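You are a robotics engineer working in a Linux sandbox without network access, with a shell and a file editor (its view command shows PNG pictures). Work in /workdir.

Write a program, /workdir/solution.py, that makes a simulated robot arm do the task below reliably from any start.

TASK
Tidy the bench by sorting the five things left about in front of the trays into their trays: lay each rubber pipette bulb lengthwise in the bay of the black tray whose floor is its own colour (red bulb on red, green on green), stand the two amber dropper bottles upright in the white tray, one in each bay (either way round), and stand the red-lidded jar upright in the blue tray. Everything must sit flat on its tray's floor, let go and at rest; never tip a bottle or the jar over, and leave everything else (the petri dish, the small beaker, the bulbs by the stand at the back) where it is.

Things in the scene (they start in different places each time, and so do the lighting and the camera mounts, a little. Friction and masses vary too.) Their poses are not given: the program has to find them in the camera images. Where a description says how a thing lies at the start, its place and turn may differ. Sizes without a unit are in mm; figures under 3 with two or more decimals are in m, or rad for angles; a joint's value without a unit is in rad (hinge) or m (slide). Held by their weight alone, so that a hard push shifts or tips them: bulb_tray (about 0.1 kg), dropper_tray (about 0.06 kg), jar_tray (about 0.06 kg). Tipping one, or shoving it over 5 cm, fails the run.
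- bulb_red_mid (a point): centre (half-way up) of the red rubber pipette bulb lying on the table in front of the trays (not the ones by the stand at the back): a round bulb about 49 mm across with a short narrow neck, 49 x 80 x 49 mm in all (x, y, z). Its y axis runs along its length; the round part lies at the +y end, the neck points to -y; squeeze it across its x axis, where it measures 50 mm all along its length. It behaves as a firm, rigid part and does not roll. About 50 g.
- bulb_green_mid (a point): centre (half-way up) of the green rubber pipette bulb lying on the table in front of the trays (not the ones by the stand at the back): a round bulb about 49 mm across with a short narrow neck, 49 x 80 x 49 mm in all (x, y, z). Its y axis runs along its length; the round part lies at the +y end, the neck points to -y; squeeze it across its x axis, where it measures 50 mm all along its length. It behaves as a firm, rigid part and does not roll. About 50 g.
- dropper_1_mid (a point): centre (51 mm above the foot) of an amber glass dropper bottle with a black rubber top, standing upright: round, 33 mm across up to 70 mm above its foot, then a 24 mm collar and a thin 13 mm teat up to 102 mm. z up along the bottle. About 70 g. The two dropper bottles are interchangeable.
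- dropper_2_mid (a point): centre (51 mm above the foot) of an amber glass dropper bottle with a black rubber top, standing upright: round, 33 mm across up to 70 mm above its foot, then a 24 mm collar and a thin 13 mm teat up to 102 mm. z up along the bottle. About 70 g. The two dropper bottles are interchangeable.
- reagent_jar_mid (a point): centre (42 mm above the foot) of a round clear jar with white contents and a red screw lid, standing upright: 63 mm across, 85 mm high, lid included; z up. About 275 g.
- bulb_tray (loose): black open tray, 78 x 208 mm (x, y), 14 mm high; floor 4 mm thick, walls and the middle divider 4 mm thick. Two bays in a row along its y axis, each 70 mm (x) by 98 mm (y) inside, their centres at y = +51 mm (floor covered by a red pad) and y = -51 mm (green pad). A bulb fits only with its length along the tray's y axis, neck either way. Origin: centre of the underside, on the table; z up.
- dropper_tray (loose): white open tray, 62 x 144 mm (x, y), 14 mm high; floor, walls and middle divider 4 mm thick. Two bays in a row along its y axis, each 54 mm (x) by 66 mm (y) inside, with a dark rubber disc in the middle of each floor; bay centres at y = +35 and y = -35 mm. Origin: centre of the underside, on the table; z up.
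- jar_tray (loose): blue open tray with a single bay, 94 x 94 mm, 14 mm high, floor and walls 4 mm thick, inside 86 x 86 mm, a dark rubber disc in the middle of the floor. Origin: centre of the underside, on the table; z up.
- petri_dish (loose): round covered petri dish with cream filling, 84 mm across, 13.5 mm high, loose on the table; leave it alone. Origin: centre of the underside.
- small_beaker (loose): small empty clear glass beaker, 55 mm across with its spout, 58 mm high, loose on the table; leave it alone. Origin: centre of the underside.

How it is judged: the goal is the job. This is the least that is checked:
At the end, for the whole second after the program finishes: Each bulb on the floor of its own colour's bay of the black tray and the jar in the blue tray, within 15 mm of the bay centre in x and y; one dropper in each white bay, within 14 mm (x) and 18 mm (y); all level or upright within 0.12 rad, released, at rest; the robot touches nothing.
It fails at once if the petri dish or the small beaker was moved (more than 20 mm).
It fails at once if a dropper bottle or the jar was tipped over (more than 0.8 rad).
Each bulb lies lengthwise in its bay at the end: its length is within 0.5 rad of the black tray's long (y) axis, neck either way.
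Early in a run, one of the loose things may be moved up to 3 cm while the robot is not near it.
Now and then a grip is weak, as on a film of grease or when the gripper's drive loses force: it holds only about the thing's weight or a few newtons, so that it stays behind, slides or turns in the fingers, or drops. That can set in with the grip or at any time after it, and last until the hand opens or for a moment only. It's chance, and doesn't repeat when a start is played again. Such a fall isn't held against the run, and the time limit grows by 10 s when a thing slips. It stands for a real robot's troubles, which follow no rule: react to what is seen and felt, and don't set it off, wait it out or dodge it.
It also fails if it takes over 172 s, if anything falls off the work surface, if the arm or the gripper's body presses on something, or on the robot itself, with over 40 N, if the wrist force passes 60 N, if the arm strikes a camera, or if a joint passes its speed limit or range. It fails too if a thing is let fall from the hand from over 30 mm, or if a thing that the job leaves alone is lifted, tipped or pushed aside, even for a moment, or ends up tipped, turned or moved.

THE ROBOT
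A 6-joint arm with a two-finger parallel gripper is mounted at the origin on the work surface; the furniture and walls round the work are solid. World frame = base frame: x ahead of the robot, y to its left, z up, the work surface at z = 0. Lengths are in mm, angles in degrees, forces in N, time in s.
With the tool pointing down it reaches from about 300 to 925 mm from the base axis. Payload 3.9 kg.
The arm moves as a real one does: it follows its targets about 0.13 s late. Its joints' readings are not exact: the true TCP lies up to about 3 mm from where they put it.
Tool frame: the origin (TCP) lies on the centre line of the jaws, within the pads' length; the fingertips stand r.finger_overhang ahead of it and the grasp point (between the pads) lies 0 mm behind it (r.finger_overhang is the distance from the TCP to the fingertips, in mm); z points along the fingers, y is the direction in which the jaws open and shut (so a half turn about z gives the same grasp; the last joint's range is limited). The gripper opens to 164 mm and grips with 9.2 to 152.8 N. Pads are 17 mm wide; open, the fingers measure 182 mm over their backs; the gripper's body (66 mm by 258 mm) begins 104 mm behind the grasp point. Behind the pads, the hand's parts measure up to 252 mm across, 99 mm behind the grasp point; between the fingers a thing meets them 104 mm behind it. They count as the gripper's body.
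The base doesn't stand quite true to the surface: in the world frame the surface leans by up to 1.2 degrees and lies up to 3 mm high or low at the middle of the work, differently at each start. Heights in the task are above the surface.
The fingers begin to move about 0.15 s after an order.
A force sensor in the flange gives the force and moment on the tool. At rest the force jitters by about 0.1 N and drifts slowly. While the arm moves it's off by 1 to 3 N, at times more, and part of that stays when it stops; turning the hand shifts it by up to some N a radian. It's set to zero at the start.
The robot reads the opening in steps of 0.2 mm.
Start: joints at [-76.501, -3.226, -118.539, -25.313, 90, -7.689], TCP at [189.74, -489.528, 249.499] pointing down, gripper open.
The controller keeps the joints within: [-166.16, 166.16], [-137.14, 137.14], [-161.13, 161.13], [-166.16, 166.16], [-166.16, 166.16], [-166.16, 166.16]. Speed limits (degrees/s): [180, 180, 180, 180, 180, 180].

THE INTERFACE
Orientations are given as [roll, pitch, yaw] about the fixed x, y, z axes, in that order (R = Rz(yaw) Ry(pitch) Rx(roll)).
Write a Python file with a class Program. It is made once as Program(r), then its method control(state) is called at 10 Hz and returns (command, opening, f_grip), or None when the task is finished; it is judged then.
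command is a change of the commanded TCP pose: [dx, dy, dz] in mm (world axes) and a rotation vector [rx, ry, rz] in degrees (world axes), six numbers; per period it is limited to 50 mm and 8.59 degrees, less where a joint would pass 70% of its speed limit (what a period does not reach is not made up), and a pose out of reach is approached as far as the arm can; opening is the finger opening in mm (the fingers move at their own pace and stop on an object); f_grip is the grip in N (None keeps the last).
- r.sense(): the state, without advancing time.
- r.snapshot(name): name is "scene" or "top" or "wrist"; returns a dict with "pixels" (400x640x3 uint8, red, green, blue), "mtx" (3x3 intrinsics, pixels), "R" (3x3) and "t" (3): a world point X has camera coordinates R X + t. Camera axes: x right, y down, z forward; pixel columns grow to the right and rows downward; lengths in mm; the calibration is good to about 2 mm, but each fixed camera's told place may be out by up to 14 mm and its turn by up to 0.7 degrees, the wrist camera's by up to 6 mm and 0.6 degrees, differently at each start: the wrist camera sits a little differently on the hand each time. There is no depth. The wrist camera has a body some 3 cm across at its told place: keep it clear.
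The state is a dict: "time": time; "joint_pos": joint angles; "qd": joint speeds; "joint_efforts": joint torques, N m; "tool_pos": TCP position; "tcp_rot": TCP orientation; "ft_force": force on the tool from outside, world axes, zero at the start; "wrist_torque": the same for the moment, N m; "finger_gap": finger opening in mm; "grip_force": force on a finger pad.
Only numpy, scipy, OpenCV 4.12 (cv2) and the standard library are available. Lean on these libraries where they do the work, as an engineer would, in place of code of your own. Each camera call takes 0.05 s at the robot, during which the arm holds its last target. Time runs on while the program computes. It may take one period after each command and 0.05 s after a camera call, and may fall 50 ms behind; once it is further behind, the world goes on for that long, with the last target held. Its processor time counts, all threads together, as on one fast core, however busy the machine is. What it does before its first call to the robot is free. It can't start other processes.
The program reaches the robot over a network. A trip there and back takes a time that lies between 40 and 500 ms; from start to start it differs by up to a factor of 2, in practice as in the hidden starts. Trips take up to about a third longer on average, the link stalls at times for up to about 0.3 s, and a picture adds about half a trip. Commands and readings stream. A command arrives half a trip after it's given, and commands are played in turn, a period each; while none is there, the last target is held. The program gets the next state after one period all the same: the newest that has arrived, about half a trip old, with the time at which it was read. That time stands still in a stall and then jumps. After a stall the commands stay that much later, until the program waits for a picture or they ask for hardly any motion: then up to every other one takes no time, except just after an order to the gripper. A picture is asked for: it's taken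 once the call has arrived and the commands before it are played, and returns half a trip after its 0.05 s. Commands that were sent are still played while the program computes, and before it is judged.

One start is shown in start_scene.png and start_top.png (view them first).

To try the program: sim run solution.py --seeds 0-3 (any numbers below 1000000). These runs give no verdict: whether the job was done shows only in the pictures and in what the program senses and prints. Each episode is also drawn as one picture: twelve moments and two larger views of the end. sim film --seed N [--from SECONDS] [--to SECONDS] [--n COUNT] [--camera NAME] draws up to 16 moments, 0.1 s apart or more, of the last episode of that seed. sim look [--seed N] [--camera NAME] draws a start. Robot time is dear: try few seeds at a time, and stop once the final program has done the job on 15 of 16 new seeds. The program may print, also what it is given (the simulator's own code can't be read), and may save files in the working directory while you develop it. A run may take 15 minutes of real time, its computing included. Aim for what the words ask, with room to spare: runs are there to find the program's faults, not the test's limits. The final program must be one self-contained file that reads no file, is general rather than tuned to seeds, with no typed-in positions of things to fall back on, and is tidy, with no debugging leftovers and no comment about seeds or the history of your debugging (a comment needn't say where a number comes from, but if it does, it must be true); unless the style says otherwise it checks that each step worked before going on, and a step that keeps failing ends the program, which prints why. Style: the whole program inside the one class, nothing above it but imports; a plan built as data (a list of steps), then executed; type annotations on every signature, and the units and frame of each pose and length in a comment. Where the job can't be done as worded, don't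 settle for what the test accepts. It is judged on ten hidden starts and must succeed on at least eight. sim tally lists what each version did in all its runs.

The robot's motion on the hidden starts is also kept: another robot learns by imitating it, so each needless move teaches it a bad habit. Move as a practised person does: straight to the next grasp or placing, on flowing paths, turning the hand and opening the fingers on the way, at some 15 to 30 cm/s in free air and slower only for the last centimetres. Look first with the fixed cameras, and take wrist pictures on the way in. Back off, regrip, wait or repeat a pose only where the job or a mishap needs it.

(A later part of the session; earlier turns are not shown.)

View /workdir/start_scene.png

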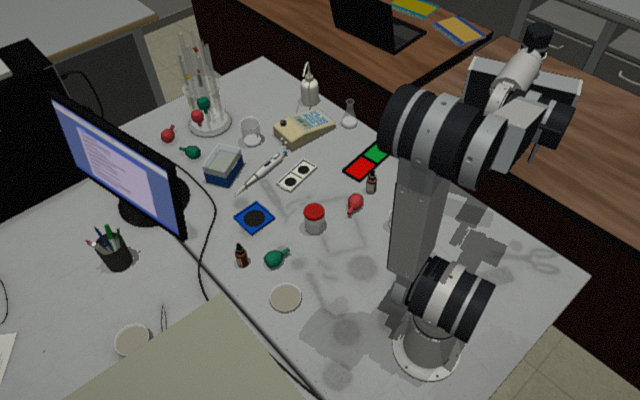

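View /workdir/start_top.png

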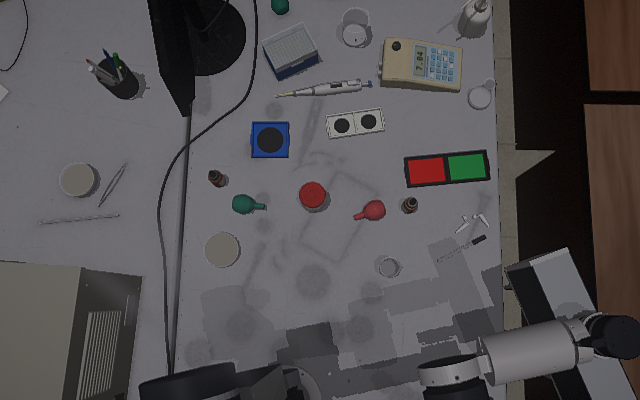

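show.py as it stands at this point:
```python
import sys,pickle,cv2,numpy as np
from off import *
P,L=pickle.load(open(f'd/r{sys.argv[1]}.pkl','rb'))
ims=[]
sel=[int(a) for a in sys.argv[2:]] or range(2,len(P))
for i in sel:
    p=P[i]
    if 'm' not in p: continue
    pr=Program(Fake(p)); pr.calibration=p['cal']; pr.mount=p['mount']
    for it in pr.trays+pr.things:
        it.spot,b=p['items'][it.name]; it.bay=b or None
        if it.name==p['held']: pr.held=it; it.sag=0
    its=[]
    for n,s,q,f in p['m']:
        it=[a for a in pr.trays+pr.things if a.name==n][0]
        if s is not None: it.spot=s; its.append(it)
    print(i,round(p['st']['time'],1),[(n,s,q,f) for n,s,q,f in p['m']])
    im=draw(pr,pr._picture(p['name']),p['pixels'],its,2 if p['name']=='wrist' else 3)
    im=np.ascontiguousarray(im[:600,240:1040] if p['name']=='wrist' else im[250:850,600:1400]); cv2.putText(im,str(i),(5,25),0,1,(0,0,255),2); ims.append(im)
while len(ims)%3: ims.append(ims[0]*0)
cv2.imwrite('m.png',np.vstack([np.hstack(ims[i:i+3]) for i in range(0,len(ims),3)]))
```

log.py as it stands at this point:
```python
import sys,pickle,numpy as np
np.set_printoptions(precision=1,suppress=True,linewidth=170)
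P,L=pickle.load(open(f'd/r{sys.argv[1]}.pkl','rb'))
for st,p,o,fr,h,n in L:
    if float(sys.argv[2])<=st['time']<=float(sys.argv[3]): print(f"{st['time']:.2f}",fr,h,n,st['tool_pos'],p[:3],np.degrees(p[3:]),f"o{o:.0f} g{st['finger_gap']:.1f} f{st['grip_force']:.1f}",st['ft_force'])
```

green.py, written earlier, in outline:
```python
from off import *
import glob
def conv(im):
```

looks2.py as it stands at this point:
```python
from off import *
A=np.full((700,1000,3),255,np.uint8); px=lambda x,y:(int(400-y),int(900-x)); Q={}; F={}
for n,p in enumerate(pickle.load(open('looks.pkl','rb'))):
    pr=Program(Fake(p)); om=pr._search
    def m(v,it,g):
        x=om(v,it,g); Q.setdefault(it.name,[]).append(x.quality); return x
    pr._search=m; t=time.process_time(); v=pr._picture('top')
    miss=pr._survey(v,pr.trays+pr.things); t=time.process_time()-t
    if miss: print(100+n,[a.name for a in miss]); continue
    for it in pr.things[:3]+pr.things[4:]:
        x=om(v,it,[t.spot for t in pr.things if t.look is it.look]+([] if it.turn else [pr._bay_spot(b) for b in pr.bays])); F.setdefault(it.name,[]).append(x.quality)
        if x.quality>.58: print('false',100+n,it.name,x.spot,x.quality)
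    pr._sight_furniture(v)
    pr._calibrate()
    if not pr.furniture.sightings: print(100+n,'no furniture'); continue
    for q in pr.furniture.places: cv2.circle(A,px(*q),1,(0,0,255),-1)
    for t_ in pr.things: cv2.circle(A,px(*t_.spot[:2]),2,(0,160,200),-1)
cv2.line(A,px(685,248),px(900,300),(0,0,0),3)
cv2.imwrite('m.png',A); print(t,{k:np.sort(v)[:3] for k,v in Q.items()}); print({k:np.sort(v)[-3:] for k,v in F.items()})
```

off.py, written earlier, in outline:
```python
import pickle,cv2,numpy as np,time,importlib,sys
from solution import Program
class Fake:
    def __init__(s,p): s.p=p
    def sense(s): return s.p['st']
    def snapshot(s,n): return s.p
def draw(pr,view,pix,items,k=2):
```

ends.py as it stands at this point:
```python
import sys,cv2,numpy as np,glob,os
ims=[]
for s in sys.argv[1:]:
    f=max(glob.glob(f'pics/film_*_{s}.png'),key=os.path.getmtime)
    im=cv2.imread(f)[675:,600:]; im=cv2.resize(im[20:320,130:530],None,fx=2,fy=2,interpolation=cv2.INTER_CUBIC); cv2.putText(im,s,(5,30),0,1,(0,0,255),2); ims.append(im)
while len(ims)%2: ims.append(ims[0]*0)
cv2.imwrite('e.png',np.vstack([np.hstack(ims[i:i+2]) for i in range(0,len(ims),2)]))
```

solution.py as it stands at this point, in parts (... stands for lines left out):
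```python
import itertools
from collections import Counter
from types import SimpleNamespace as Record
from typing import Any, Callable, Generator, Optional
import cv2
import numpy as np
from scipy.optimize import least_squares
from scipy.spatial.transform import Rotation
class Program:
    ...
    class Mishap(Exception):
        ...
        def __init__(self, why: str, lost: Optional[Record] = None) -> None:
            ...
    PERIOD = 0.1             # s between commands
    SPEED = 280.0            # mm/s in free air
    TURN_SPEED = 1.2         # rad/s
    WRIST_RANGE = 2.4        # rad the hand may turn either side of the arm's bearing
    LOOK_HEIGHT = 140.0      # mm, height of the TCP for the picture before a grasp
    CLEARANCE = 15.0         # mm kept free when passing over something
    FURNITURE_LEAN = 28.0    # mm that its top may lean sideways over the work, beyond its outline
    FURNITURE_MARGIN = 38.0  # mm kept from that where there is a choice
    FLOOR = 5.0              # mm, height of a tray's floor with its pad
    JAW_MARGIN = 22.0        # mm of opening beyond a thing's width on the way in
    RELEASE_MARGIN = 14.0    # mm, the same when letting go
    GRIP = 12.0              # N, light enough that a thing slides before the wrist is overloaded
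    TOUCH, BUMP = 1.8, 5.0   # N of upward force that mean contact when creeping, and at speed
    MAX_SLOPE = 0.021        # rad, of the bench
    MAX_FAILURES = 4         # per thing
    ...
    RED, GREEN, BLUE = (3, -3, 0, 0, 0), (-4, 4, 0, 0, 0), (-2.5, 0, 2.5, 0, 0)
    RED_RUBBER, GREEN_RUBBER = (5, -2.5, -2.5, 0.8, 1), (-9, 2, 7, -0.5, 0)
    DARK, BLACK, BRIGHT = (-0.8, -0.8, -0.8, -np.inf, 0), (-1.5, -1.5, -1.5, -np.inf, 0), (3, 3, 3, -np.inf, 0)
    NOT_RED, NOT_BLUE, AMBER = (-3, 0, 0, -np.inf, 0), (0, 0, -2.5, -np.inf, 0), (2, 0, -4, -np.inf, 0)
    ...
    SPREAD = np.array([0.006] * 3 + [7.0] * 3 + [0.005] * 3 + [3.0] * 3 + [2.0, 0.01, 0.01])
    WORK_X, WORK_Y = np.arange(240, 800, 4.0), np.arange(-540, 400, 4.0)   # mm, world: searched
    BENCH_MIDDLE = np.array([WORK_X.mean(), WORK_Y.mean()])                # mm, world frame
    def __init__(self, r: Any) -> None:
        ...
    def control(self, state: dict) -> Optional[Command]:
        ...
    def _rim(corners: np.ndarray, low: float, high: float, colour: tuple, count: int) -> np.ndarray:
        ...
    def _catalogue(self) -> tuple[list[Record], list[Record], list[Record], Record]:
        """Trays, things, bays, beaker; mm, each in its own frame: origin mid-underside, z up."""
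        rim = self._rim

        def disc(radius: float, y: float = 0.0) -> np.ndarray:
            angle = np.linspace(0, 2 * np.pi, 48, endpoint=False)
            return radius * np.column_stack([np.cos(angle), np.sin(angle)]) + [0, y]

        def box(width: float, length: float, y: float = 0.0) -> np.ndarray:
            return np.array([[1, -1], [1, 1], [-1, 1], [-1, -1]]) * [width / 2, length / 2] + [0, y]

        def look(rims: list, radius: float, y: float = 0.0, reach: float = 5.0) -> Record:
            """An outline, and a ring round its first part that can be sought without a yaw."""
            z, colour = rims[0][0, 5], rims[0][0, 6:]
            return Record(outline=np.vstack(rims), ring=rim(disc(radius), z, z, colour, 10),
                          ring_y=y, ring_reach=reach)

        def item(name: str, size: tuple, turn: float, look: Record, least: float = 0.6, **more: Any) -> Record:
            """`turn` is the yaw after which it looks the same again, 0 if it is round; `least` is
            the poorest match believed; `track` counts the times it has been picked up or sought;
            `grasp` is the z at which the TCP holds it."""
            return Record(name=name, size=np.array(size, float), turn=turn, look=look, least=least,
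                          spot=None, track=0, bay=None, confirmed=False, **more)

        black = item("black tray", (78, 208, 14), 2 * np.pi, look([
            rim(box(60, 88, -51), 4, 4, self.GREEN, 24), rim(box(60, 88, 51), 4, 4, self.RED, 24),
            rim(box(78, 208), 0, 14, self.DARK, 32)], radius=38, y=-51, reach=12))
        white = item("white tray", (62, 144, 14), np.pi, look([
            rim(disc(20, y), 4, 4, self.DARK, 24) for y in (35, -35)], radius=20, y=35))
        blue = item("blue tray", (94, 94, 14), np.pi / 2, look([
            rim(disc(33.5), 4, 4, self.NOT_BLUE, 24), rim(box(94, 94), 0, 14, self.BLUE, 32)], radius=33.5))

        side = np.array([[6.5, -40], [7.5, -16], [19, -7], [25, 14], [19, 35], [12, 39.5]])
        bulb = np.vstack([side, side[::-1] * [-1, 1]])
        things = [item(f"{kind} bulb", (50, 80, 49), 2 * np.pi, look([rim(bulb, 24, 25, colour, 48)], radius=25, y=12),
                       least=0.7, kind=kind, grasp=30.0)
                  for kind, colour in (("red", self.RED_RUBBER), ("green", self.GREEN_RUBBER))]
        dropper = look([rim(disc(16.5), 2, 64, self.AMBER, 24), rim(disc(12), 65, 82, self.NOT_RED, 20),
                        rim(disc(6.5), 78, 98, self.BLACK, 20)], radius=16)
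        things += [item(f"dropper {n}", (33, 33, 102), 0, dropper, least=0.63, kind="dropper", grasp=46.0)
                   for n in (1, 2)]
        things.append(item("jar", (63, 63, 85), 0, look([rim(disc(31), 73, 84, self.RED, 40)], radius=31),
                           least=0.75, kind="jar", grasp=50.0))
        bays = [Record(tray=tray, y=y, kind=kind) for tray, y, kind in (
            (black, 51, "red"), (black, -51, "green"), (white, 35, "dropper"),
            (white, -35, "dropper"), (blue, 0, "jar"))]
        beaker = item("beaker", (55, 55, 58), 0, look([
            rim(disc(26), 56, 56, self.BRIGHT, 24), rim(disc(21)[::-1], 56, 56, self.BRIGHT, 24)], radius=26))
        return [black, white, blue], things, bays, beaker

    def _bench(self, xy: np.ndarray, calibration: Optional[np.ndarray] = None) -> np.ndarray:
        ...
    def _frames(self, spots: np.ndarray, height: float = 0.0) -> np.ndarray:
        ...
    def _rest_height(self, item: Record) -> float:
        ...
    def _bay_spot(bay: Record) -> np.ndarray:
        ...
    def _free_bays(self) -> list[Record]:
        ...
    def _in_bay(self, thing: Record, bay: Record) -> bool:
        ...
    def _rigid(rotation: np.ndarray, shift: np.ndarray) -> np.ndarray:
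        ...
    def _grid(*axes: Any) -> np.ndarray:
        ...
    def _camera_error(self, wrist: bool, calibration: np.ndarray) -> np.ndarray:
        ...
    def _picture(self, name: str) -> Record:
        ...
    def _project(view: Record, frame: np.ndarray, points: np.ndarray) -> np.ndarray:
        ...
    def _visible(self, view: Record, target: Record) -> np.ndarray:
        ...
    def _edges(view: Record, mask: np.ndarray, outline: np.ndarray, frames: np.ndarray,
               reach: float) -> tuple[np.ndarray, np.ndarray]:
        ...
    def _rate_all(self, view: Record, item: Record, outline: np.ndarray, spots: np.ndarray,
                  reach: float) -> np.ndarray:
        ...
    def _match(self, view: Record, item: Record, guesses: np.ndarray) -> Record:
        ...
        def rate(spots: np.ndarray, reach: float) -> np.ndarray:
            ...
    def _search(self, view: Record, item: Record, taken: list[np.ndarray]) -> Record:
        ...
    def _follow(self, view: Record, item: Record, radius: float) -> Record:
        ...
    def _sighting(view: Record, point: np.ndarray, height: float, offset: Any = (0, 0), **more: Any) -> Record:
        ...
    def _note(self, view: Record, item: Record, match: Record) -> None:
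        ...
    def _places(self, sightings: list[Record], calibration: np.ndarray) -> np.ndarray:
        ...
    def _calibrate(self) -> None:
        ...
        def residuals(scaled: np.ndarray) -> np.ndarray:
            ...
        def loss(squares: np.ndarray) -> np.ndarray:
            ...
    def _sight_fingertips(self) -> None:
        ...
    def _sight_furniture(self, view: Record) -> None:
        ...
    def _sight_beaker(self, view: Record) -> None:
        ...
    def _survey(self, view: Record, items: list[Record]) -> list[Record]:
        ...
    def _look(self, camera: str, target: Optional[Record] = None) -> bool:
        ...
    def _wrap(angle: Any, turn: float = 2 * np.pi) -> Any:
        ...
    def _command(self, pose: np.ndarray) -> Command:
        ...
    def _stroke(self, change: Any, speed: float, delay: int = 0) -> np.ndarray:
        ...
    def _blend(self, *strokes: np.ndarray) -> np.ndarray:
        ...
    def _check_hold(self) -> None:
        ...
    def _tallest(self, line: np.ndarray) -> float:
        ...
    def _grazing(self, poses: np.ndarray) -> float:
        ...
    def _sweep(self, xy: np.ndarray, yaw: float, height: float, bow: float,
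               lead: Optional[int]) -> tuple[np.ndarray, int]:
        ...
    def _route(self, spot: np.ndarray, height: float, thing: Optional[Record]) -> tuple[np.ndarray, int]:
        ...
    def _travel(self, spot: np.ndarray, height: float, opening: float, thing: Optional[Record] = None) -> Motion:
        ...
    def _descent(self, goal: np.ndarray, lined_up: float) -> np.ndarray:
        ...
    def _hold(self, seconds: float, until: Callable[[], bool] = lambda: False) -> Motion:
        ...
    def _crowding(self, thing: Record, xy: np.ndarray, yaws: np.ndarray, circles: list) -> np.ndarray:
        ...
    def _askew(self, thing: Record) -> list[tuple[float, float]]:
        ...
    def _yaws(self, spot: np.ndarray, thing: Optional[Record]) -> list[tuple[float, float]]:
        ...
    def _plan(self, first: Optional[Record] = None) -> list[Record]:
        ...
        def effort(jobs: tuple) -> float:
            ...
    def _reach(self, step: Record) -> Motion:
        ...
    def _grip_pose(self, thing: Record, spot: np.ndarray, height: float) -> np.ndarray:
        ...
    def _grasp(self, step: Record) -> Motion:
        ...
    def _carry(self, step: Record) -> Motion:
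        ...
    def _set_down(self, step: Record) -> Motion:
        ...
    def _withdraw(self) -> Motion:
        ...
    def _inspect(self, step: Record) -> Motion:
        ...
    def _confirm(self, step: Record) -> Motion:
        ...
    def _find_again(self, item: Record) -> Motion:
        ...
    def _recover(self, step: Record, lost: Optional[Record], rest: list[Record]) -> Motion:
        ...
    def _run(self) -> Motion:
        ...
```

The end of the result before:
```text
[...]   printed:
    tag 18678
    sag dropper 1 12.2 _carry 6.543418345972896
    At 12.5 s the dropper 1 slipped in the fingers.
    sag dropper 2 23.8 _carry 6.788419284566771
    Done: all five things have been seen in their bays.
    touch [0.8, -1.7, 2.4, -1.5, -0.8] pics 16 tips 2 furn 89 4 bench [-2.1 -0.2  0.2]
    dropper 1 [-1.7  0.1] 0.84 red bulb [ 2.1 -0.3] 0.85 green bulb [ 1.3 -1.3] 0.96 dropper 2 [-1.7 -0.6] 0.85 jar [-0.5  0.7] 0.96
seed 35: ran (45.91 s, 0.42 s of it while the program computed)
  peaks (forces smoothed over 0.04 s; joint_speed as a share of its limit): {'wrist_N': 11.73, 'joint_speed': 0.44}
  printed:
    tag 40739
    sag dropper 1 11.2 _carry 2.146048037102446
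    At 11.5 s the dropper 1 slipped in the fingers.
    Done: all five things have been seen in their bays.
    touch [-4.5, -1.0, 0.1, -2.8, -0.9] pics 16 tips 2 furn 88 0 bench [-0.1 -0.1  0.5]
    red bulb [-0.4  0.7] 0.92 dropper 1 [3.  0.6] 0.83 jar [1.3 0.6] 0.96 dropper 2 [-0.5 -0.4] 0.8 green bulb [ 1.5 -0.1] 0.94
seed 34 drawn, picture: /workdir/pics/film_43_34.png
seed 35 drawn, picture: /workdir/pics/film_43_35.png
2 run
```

```bash
cd /workdir && for t in 18678 40739; do python3 show.py $t 13 14 15; cp m.png m$t.png; done; python3 - <<'E'
import cv2,numpy as np
cv2.imwrite('m.png',np.vstack([cv2.imread(f'm{t}.png') for t in (18678,40739)]))
E
python3 log.py 18678 23.3 27 | cut -c1-140
```

View /workdir/m.png

```text
13 44.0 [('black tray', array([ 620.09, -358.89,    5.94]), 0.96, 0.45), ('white tray', array([659.12,  74.53,   0.09]), 0.87, 0.31), ('blue tray', array([ 668.42, -170.03,    1.42]), 0.9, 0.46), ('red bulb', array([ 638.85, -310.99,    2.81]), 0.76, 1.0), ('green bulb', array([ 607.78, -403.4 ,   -0.39]), 0.7, 1.0), ('dropper 1', array([657.23, 107.78,  -1.03]), 0.84, 1.0), ('dropper 2', array([663.92,  37.43,  -0.75]), 0.85, 1.0), ('jar', array([ 666.89, -170.2 ,    1.32]), 0.96, 1.0)]
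15 46.2 [('black tray', array([ 622.08, -360.7 ,    5.94]), 1.0, 0.29), ('red bulb', array([ 640.97, -313.24,    2.81]), 0.85, 1.0), ('green bulb', array([ 605.31, -410.14,   -0.35]), 0.96, 1.0)]
13 42.7 [('black tray', array([ 576.29, -320.37,    0.33]), 0.95, 0.46), ('white tray', array([690.78, -99.3 ,   0.14]), 0.85, 0.23), ('blue tray', array([632.71,  72.12,   1.3 ]), 0.92, 0.39), ('red bulb', array([ 560.56, -272.96,    0.32]), 0.92, 1.0), ('green bulb', array([ 599.98, -374.12,    0.26]), 0.55, 1.0), ('dropper 1', array([ 690.69, -128.23,    0.98]), 0.83, 1.0), ('dropper 2', array([681.72, -59.45,  -2.04]), 0.8, 1.0), ('jar', array([632.66,  72.27,   1.87]), 0.96, 1.0)]
15 44.6 [('black tray', array([ 578.87, -321.99,    0.32]), 1.0, 0.28), ('green bulb', array([ 595.82, -370.22,    0.33]), 0.94, 1.0)]
23.32 _carry dropper 2 8 [513.1 124.2  71.3] [528.6 116.4 149.3] [26.8] o0 g31.7 f12.0 [ 0.8 -0.3 -3.1]
23.43 _carry dropper 2 8 [513.8 124.1  92.9] [546.6 106.2 161.4] [29.4] o0 g31.7 f12.0 [-0.1  0.3 -1.5]
23.52 _carry dropper 2 8 [516.7 122.8 116.4] [568.3  93.9 165.5] [32.6] o0 g31.7 f12.0 [-0.   0.7  0.2]
23.62 _carry dropper 2 8 [524.7 118.5 137.9] [589.9  81.5 165.5] [35.7] o0 g31.7 f12.0 [0.  0.4 0.6]
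23.73 _carry dropper 2 8 [539.2 110.4 153.8] [611.5  69.2 165.5] [38.9] o0 g31.7 f12.0 [-0.8  0.9  1.2]
23.82 _carry dropper 2 8 [558.6  99.6 162.9] [633.2  56.9 165.5] [42.1] o0 g31.7 f6.8 [ 1.  -0.7  0.6]
23.93 _carry dropper 2 8 [579.4  87.5 165.5] [651.2  46.6 165.5] [44.7] o0 g31.7 f12.0 [ 0.3 -0.1 -0.8]
24.02 _carry dropper 2 8 [600.7  75.2 166. ] [662.   40.5 165.5] [46.3] o0 g31.7 f12.0 [ 1.3 -0.2 -0.7]
24.12 _carry dropper 2 8 [622.1  62.9 166. ] [665.6  38.4 165.5] [46.8] o0 g31.7 f12.0 [ 1.7 -0.5 -0.7]
24.23 _set_down dropper 2 9 [641.2  52.  165.9] [665.7  38.3 162. ] [46.8] o0 g31.7 f12.0 [ 2.6 -0.3  0.2]
24.56 _set_down dropper 2 9 [664.8  38.4 165.8] [665.7  38.2 151.5] [46.8] o0 g31.7 f12.0 [ 1.5 -0.2 -0.8]
24.66 _set_down dropper 2 9 [665.2  38.3 165.5] [665.8  38.  134. ] [46.8] o0 g31.7 f12.0 [ 0.6  0.1 -0.6]
24.76 _set_down dropper 2 9 [666.4  38.2 163.7] [665.8  37.9 112.9] [46.8] o0 g31.7 f12.0 [1.1 0.3 1.2]
24.86 _set_down dropper 2 9 [666.8  38.  155.7] [665.8  37.9  91.9] [46.8] o0 g31.7 f12.0 [1.3 0.2 1.9]
24.95 _set_down dropper 2 9 [666.7  37.8 142.2] [665.8  37.9  74.4] [46.8] o0 g31.7 f12.0 [1.7 0.  0.5]
25.06 _set_down dropper 2 9 [666.7  37.7 121.5] [665.8  37.9  62.6] [46.8] o0 g31.7 f12.0 [ 2.1  0.2 -0.8]
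25.16 _set_down dropper 2 9 [666.5  37.7 100.9] [665.8  37.9  56.4] [46.8] o0 g31.7 f12.0 [ 1.5 -0.  -1. ]
25.26 _set_down dropper 2 9 [666.1  37.7  82.4] [665.8  37.9  53.7] [46.8] o0 g31.7 f12.0 [ 1.5  0.6 -2. ]
25.35 _set_down dropper 2 9 [665.9  37.6  69.3] [665.8  37.9  52.4] [46.8] o0 g31.7 f12.0 [ 1.7  0.  -2.4]
25.45 _set_down dropper 2 9 [665.8  37.7  60.5] [665.8  37.9  51.6] [46.8] o0 g31.7 f12.0 [ 1.3 -0.4 -2. ]
25.56 _set_down dropper 2 9 [666.   37.6  55.9] [665.8  37.9  50.8] [46.8] o0 g31.7 f12.0 [ 1.3 -0.2 -0.6]
25.66 _set_down dropper 2 9 [666.2  37.6  53.9] [665.8  37.9  50. ] [46.8] o0 g31.7 f12.0 [1.3 0.2 0.4]
25.76 _set_down dropper 2 9 [666.2  37.6  52.8] [665.8  37.9  49.2] [46.8] o0 g31.7 f12.0 [ 1.1  0.1 -0.2]
25.86 _set_down dropper 2 9 [666.2  37.6  51.9] [665.8  37.9  48.4] [46.8] o0 g31.7 f12.0 [ 1.3  0.  -0.3]
25.94 _set_down None 9 [666.2  37.6  51.3] [665.8  37.9  50.8] [46.8] o47 g31.7 f12.0 [0.2 0.  4.9]
26.06 _set_down None 9 [667.   37.5  51.3] [665.8  37.9  50.8] [46.8] o47 g31.7 f12.0 [-1.8  0.6 12.2]
26.16 _set_down None 9 [667.4  37.5  51.3] [665.8  37.9  50.8] [46.8] o47 g31.7 f12.0 [-1.7  0.7 13.2]
26.25 _set_down None 9 [667.   37.5  51.1] [665.8  37.9  50.8] [46.8] o47 g32.8 f0.1 [1.5 0.4 0.4]
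26.36 _reach None 9 [666.   37.6  50.4] [665.8  37.9  54.4] [46.8] o47 g44.1 f0.0 [1.8 0.2 0.6]
26.46 _reach None 9 [665.9  37.6  50.5] [665.8  37.9  65.4] [46.8] o47 g46.7 f0.0 [1.4 0.5 0.6]
26.56 _reach None 9 [665.7  37.6  50.9] [665.8  37.9  83.6] [46.8] o47 g46.9 f0.0 [ 1.3  0.4 -0.3]
26.65 _reach None 9 [664.9  37.6  52.9] [665.8  37.9 105.5] [46.8] o47 g47.1 f0.0 [ 0.7 -0.  -2. ]
26.76 _reach None 9 [664.7  37.6  61.7] [661.4  37.8 123.8] [45.8] o47 g47.1 f0.0 [ 1.3  0.4 -3.4]
26.86 _reach None 9 [665.2  37.6  77.3] [648.1  37.4 134.8] [42.7] o72 g47.1 f0.0 [ 1.7 -0.2 -2. ]
26.94 _reach None 9 [665.4  37.6  93.7] [625.9  36.9 138.4] [37.6] o72 g47.1 f0.0 [ 1.6 -0.6 -0.5]
```

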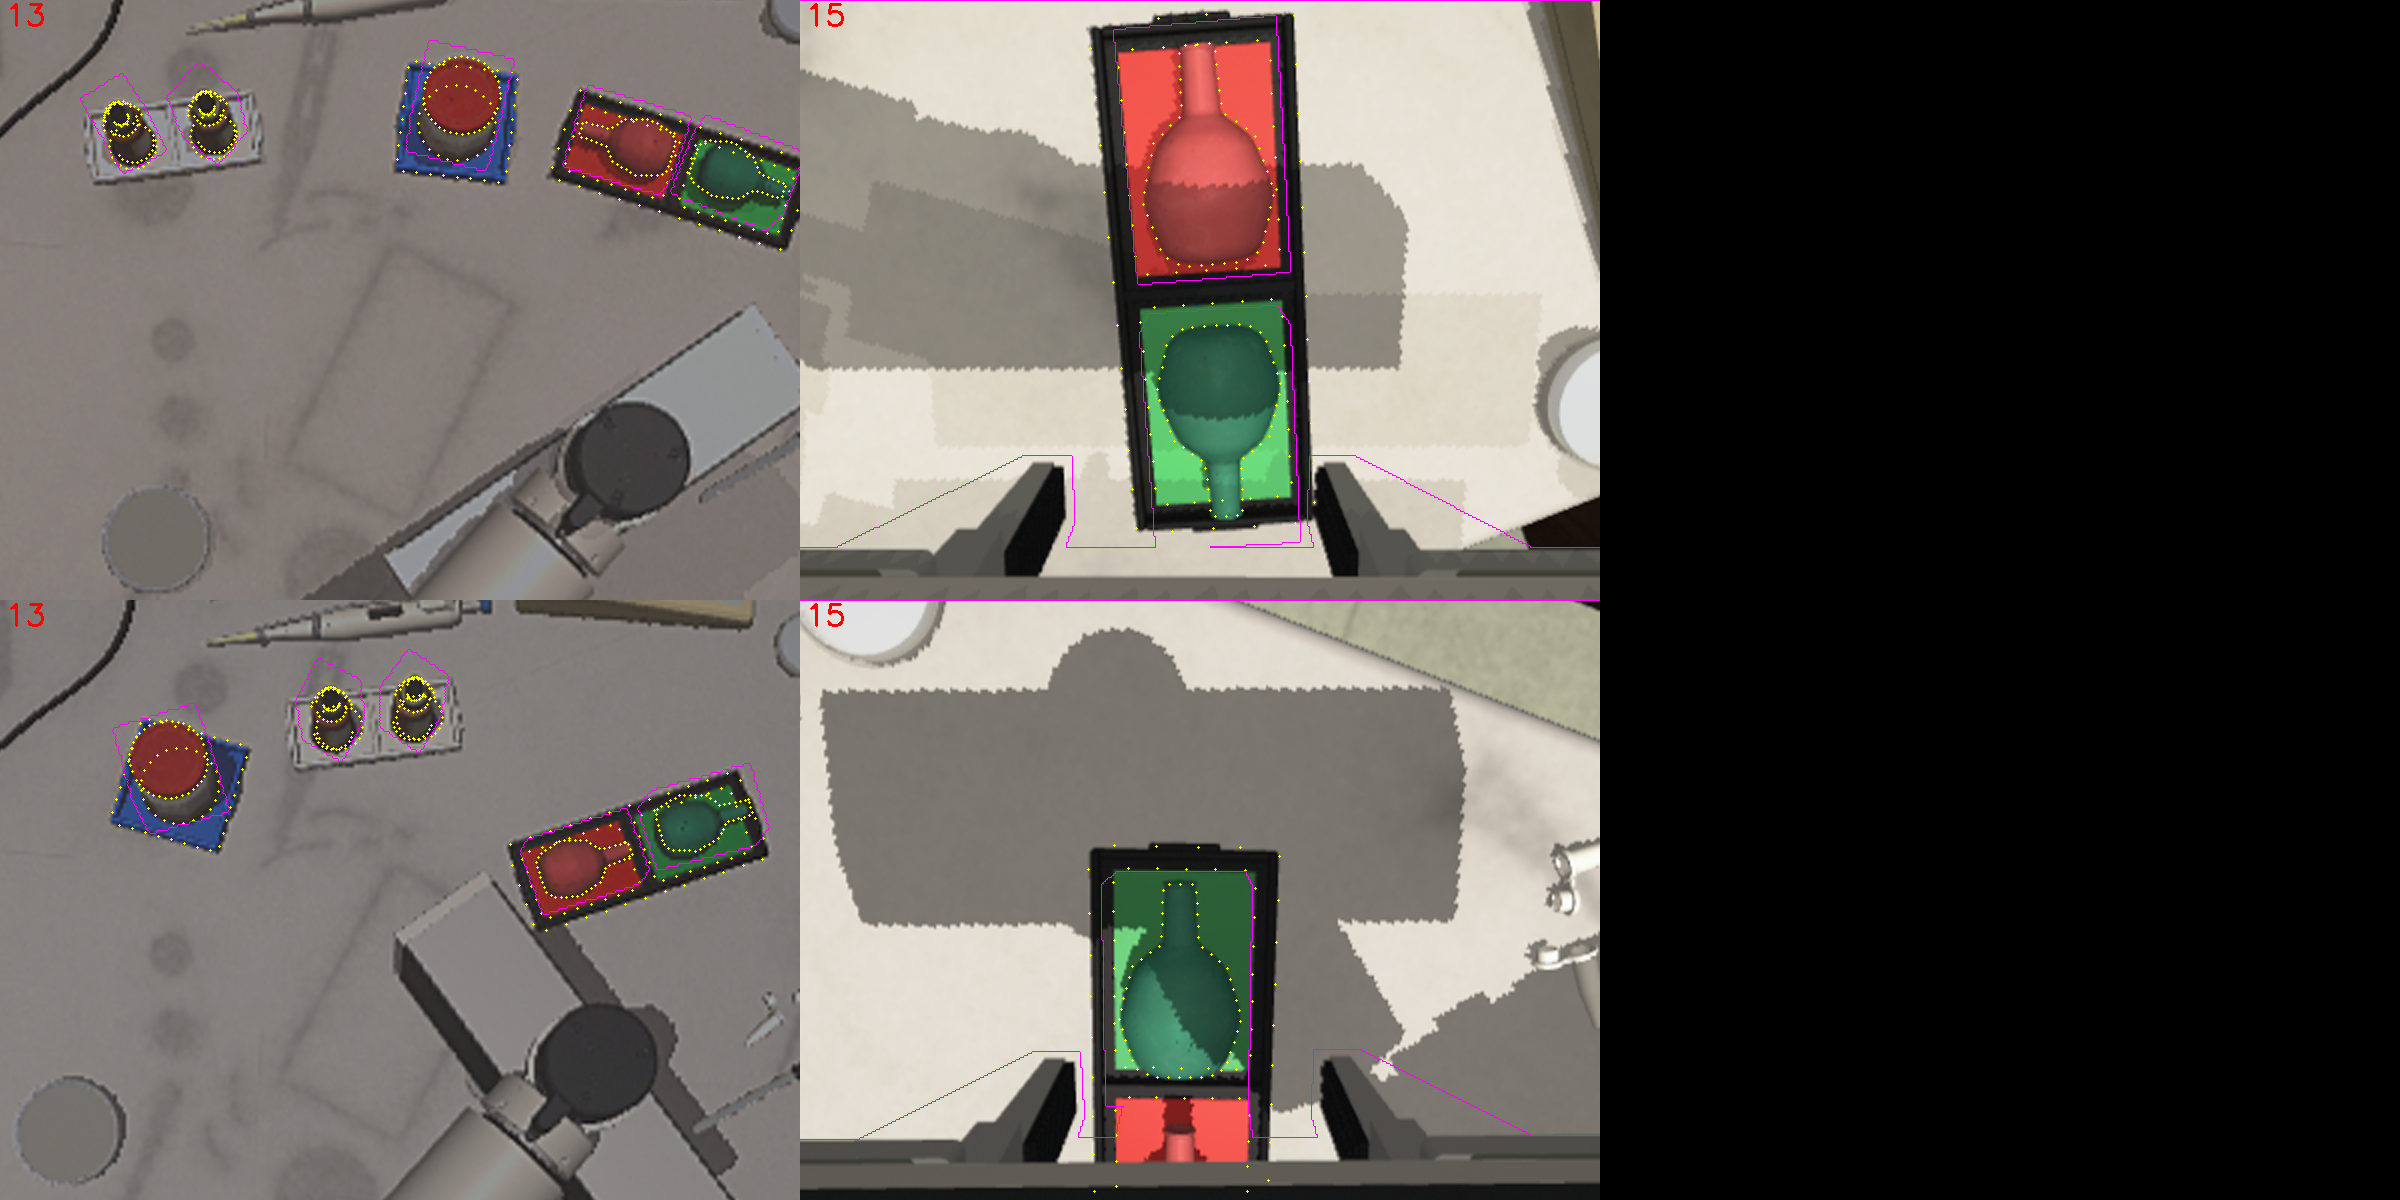

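```bash
cd /workdir && cat > green2.py <<'E'
from green import *
real=full[6:]; B={}
def bench(col):
    q=[]
    for n,p in empty:
        pr=Program(Fake(p)); v=pr._picture('top'); it=pr.things[1]
        if n not in B: B[n]=pr._search(v,it,[]).spot
        it.look.outline[:,6:]=col; it.spot=B[n]; q.append(pr._follow(v,it,8).quality)
    return np.sort(q)[:3]
for col in ((-9,2,7,-.5,0),(-9,0,9,-.5,0),(-12,0,12,-.7,0),(-15,0,15,-.8,0),(-12,-2,14,-1,0),(-14,-4,18,-1,0),(-14,-4,18,-9,0),(-12,0,12,-.7,1),(-20,0,20,-1,0)):
    o=run(real,col); e=run(empty,col)
    print(col,bench(col)); print('  full',[a[:3] for a in sorted(o,key=lambda a:a[1])[:6]],[a[0] for a in o if not(a[2] and a[3])]); print('  empty',[a[1:4] for a in sorted(e,key=lambda a:-a[1])[:3]],[a[1] for a in e if a[2] and a[3]])
E
python3 green2.py
```

```text
(-9, 2, 7, -0.5, 0) [0.91 0.92 0.95]
  full [('40739', 0.56, True), ('34849', 0.63, False), ('79930', 0.69, False), ('18678', 0.7, False), ('45020', 0.7, True), ('16779', 0.83, True)] ['18678', '34849', '79930']
  empty [(0.6, False, False), (0.58, False, False), (0.56, False, False)] []
(-9, 0, 9, -0.5, 0) [0.85 0.88 0.93]
  full [('40739', 0.63, True), ('18678', 0.73, True), ('34849', 0.74, True), ('45020', 0.77, True), ('79930', 0.8, True), ('16779', 0.95, True)] []
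  empty [(0.57, False, False), (0.57, False, False), (0.55, False, True)] []
(-12, 0, 12, -0.7, 0) [0.93 0.95 0.97]
  full [('40739', 0.69, True), ('18678', 0.8, True), ('34849', 0.81, True), ('45020', 0.83, True), ('79930', 0.87, True), ('16779', 0.98, True)] []
  empty [(0.62, False, False), (0.61, False, True), (0.6, False, False)] [0.57, 0.58]
(-15, 0, 15, -0.8, 0) [0.95 0.97 0.98]
  full [('40739', 0.7, True), ('18678', 0.83, True), ('34849', 0.85, True), ('45020', 0.87, True), ('79930', 0.9, True), ('16779', 0.99, True)] []
  empty [(0.65, True, False), (0.65, True, True), (0.62, False, False)] [0.6, 0.65, 0.6]
(-12, -2, 14, -1, 0) [0.93 0.95 0.96]
  full [('40739', 0.8, True), ('45020', 0.88, True), ('34849', 0.89, True), ('18678', 0.91, True), ('79930', 0.94, True), ('10798', 1.0, True)] []
  empty [(0.61, False, False), (0.59, False, True), (0.58, False, False)] [0.54]
(-14, -4, 18, -1, 0) [0.92 0.95 0.96]
  full [('40739', 0.92, True), ('45020', 0.94, True), ('18678', 0.96, True), ('34849', 0.96, True), ('79930', 0.98, True), ('10798', 1.0, True)] []
  empty [(0.61, True, False), (0.6, False, True), (0.59, True, False)] [0.51, 0.57, 0.55]
(-14, -4, 18, -9, 0) [0.96 0.96 0.96]
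  full [('40739', 0.92, True), ('45020', 0.94, True), ('34849', 0.96, True), ('18678', 0.97, True), ('79930', 0.98, True), ('10798', 1.0, True)] []
  empty [(0.61, True, False), (0.59, False, True), (0.59, False, False)] [0.51, 0.57, 0.55]
(-12, 0, 12, -0.7, 1) [0.93 0.95 0.97]
  full [('40739', 0.76, True), ('18678', 0.84, True), ('45020', 0.84, True), ('34849', 0.88, True), ('79930', 0.9, True), ('16779', 0.98, True)] []
  empty [(0.65, True, False), (0.64, True, False), (0.63, True, False)] [0.61]
(-20, 0, 20, -1, 0) [0.98 0.99 1.  ]
  full [('40739', 0.76, True), ('34849', 0.88, True), ('18678', 0.9, True), ('45020', 0.91, True), ('79930', 0.94, True), ('10798', 1.0, True)] []
  empty [(0.71, True, True), (0.68, True, False), (0.66, True, True)] [0.58, 0.64, 0.71, 0.66, 0.53, 0.55, 0.55]
```

```bash
cd /workdir && cp solution.py v17.py && sed -i 's/(-9, 2, 7, -0.5, 0)/(-14, -4, 18, -2, 0)/' solution.py && python3 looks2.py | tail -2; python3 - <<'E'
from off import *
import glob
OLD=(-9,2,7,-.5,0); NEW=Program.GREEN_RUBBER
d=[]
for p in pickle.load(open('looks.pkl','rb')):
    s=[]
    for c in (OLD,NEW):
        pr=Program(Fake(p)); it=pr.things[1]; it.look.outline[:,6:]=c; it.look.ring[:,6:]=c; s.append(pr._search(pr._picture('top'),it,[]).spot)
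    d.append([np.linalg.norm((s[0]-s[1])[:2]),abs(pr._wrap(s[0][2]-s[1][2]))*57])
print('top diff max',np.max(d,0))
R={}
for f in sorted(glob.glob('d/r*.pkl')):
    P,L=pickle.load(open(f,'rb'))
    for i,p in enumerate(P):
        if 'm' not in p or i<2 or p['name']!='wrist' or '92803' in f: continue
        pr=Program(Fake(p)); pr.calibration=p['cal']; pr.mount=p['mount']
        for it in pr.trays+pr.things:
            it.spot,b=p['items'][it.name]
            if it.name==p['held']: pr.held=it; it.sag=0
        for it,b in zip(pr.things[:2],pr.bays):
            if p['items'][it.name][1]: it.bay=b
        v=pr._picture('wrist'); it=pr.things[1]
        if it.name not in [m[0] for m in p['m']]: continue
        ms=[]
        for c in (OLD,NEW):
            it.look.outline[:,6:]=c; ms.append(pr._follow(v,it,40))
        if ms[0].seen>.6: R.setdefault(bool(it.bay),[]).append([ms[0].quality,ms[1].quality,np.linalg.norm((ms[0].spot-ms[1].spot)[:2]),57*abs(ms[0].spot[2]-ms[1].spot[2])])
for k,v in R.items(): v=np.array(v); print('in bay',k,len(v),'min q',v[:,:2].min(0),'diff mean',v[:,2:].mean(0),'max',np.sort(v[:,2:],0)[-3:].T)
E
```

```text
1.043790462000004 {'black tray': array([0.91, 0.94, 0.94]), 'white tray': array([0.94, 0.96, 0.96]), 'blue tray': array([0.89, 0.94, 0.94]), 'red bulb': array([0.88, 0.89, 0.9 ]), 'green bulb': array([0.96, 0.96, 0.96]), 'dropper 1': array([0.76, 0.79, 0.8 ]), 'dropper 2': array([0.72, 0.74, 0.76]), 'jar': array([0.95, 0.96, 0.97])}
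{'red bulb': array([0.67, 0.67, 0.69]), 'green bulb': array([0.71, 0.73, 0.74]), 'dropper 1': array([0.56, 0.56, 0.58]), 'jar': array([0.41, 0.42, 0.42])}
top diff max [0.18 0.25]
in bay False 44 min q [0.85 0.85] diff mean [0.07 0.08] max [[0.19 0.28 0.32]
 [0.26 0.47 0.53]]
in bay True 22 min q [0.59 0.9 ] diff mean [0.57 0.29] max [[1.76 1.83 2.15]
 [0.4  0.65 3.06]]
```

```bash
cd /workdir && python3 - <<'E'
s=open('solution.py').read()
a='''                       least=0.7, kind=kind, grasp=30.0)
                  for kind, colour in (("red", self.RED_RUBBER), ("green", self.GREEN_RUBBER))]'''
b='''                       least=least, kind=kind, grasp=30.0)
                  for kind, colour, least in (("red", self.RED_RUBBER, 0.7), ("green", self.GREEN_RUBBER, 0.76))]'''
assert a in s
open('solution.py','w').write(s.replace(a,b))
E
awk 'length>120' solution.py; sim run solution.py --seeds 40-45 | grep -v drawn && python3 ends.py 40 41 42 43 44 45
```

View /workdir/e.png

```text
seed 40: ran (41.56 s, 0.5 s of it while the program computed)
  peaks (forces smoothed over 0.04 s; joint_speed as a share of its limit): {'wrist_N': 22.68, 'joint_speed': 0.44}
  printed:
    Done: all five things have been seen in their bays.
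seed 41: ran (44.55 s, 0.49 s of it while the program computed)
  peaks (forces smoothed over 0.04 s; joint_speed as a share of its limit): {'wrist_N': 19.62, 'joint_speed': 0.45}
  printed:
    Done: all five things have been seen in their bays.
seed 42: ran (40.4 s, 0.49 s of it while the program computed)
  peaks (forces smoothed over 0.04 s; joint_speed as a share of its limit): {'wrist_N': 17.59, 'joint_speed': 0.46}
  printed:
    Done: all five things have been seen in their bays.
seed 43: ran (43.32 s, 0.49 s of it while the program computed)
  peaks (forces smoothed over 0.04 s; joint_speed as a share of its limit): {'wrist_N': 22.55, 'joint_speed': 0.39}
  printed:
    Done: all five things have been seen in their bays.
seed 44: ran (42.88 s, 0.48 s of it while the program computed)
  peaks (forces smoothed over 0.04 s; joint_speed as a share of its limit): {'wrist_N': 24.39, 'joint_speed': 0.44}
  printed:
    Done: all five things have been seen in their bays.
seed 45: ran (44.52 s, 0.51 s of it while the program computed)
  peaks (forces smoothed over 0.04 s; joint_speed as a share of its limit): {'wrist_N': 20.15, 'joint_speed': 0.38}
  printed:
    Done: all five things have been seen in their bays.
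6 run
```

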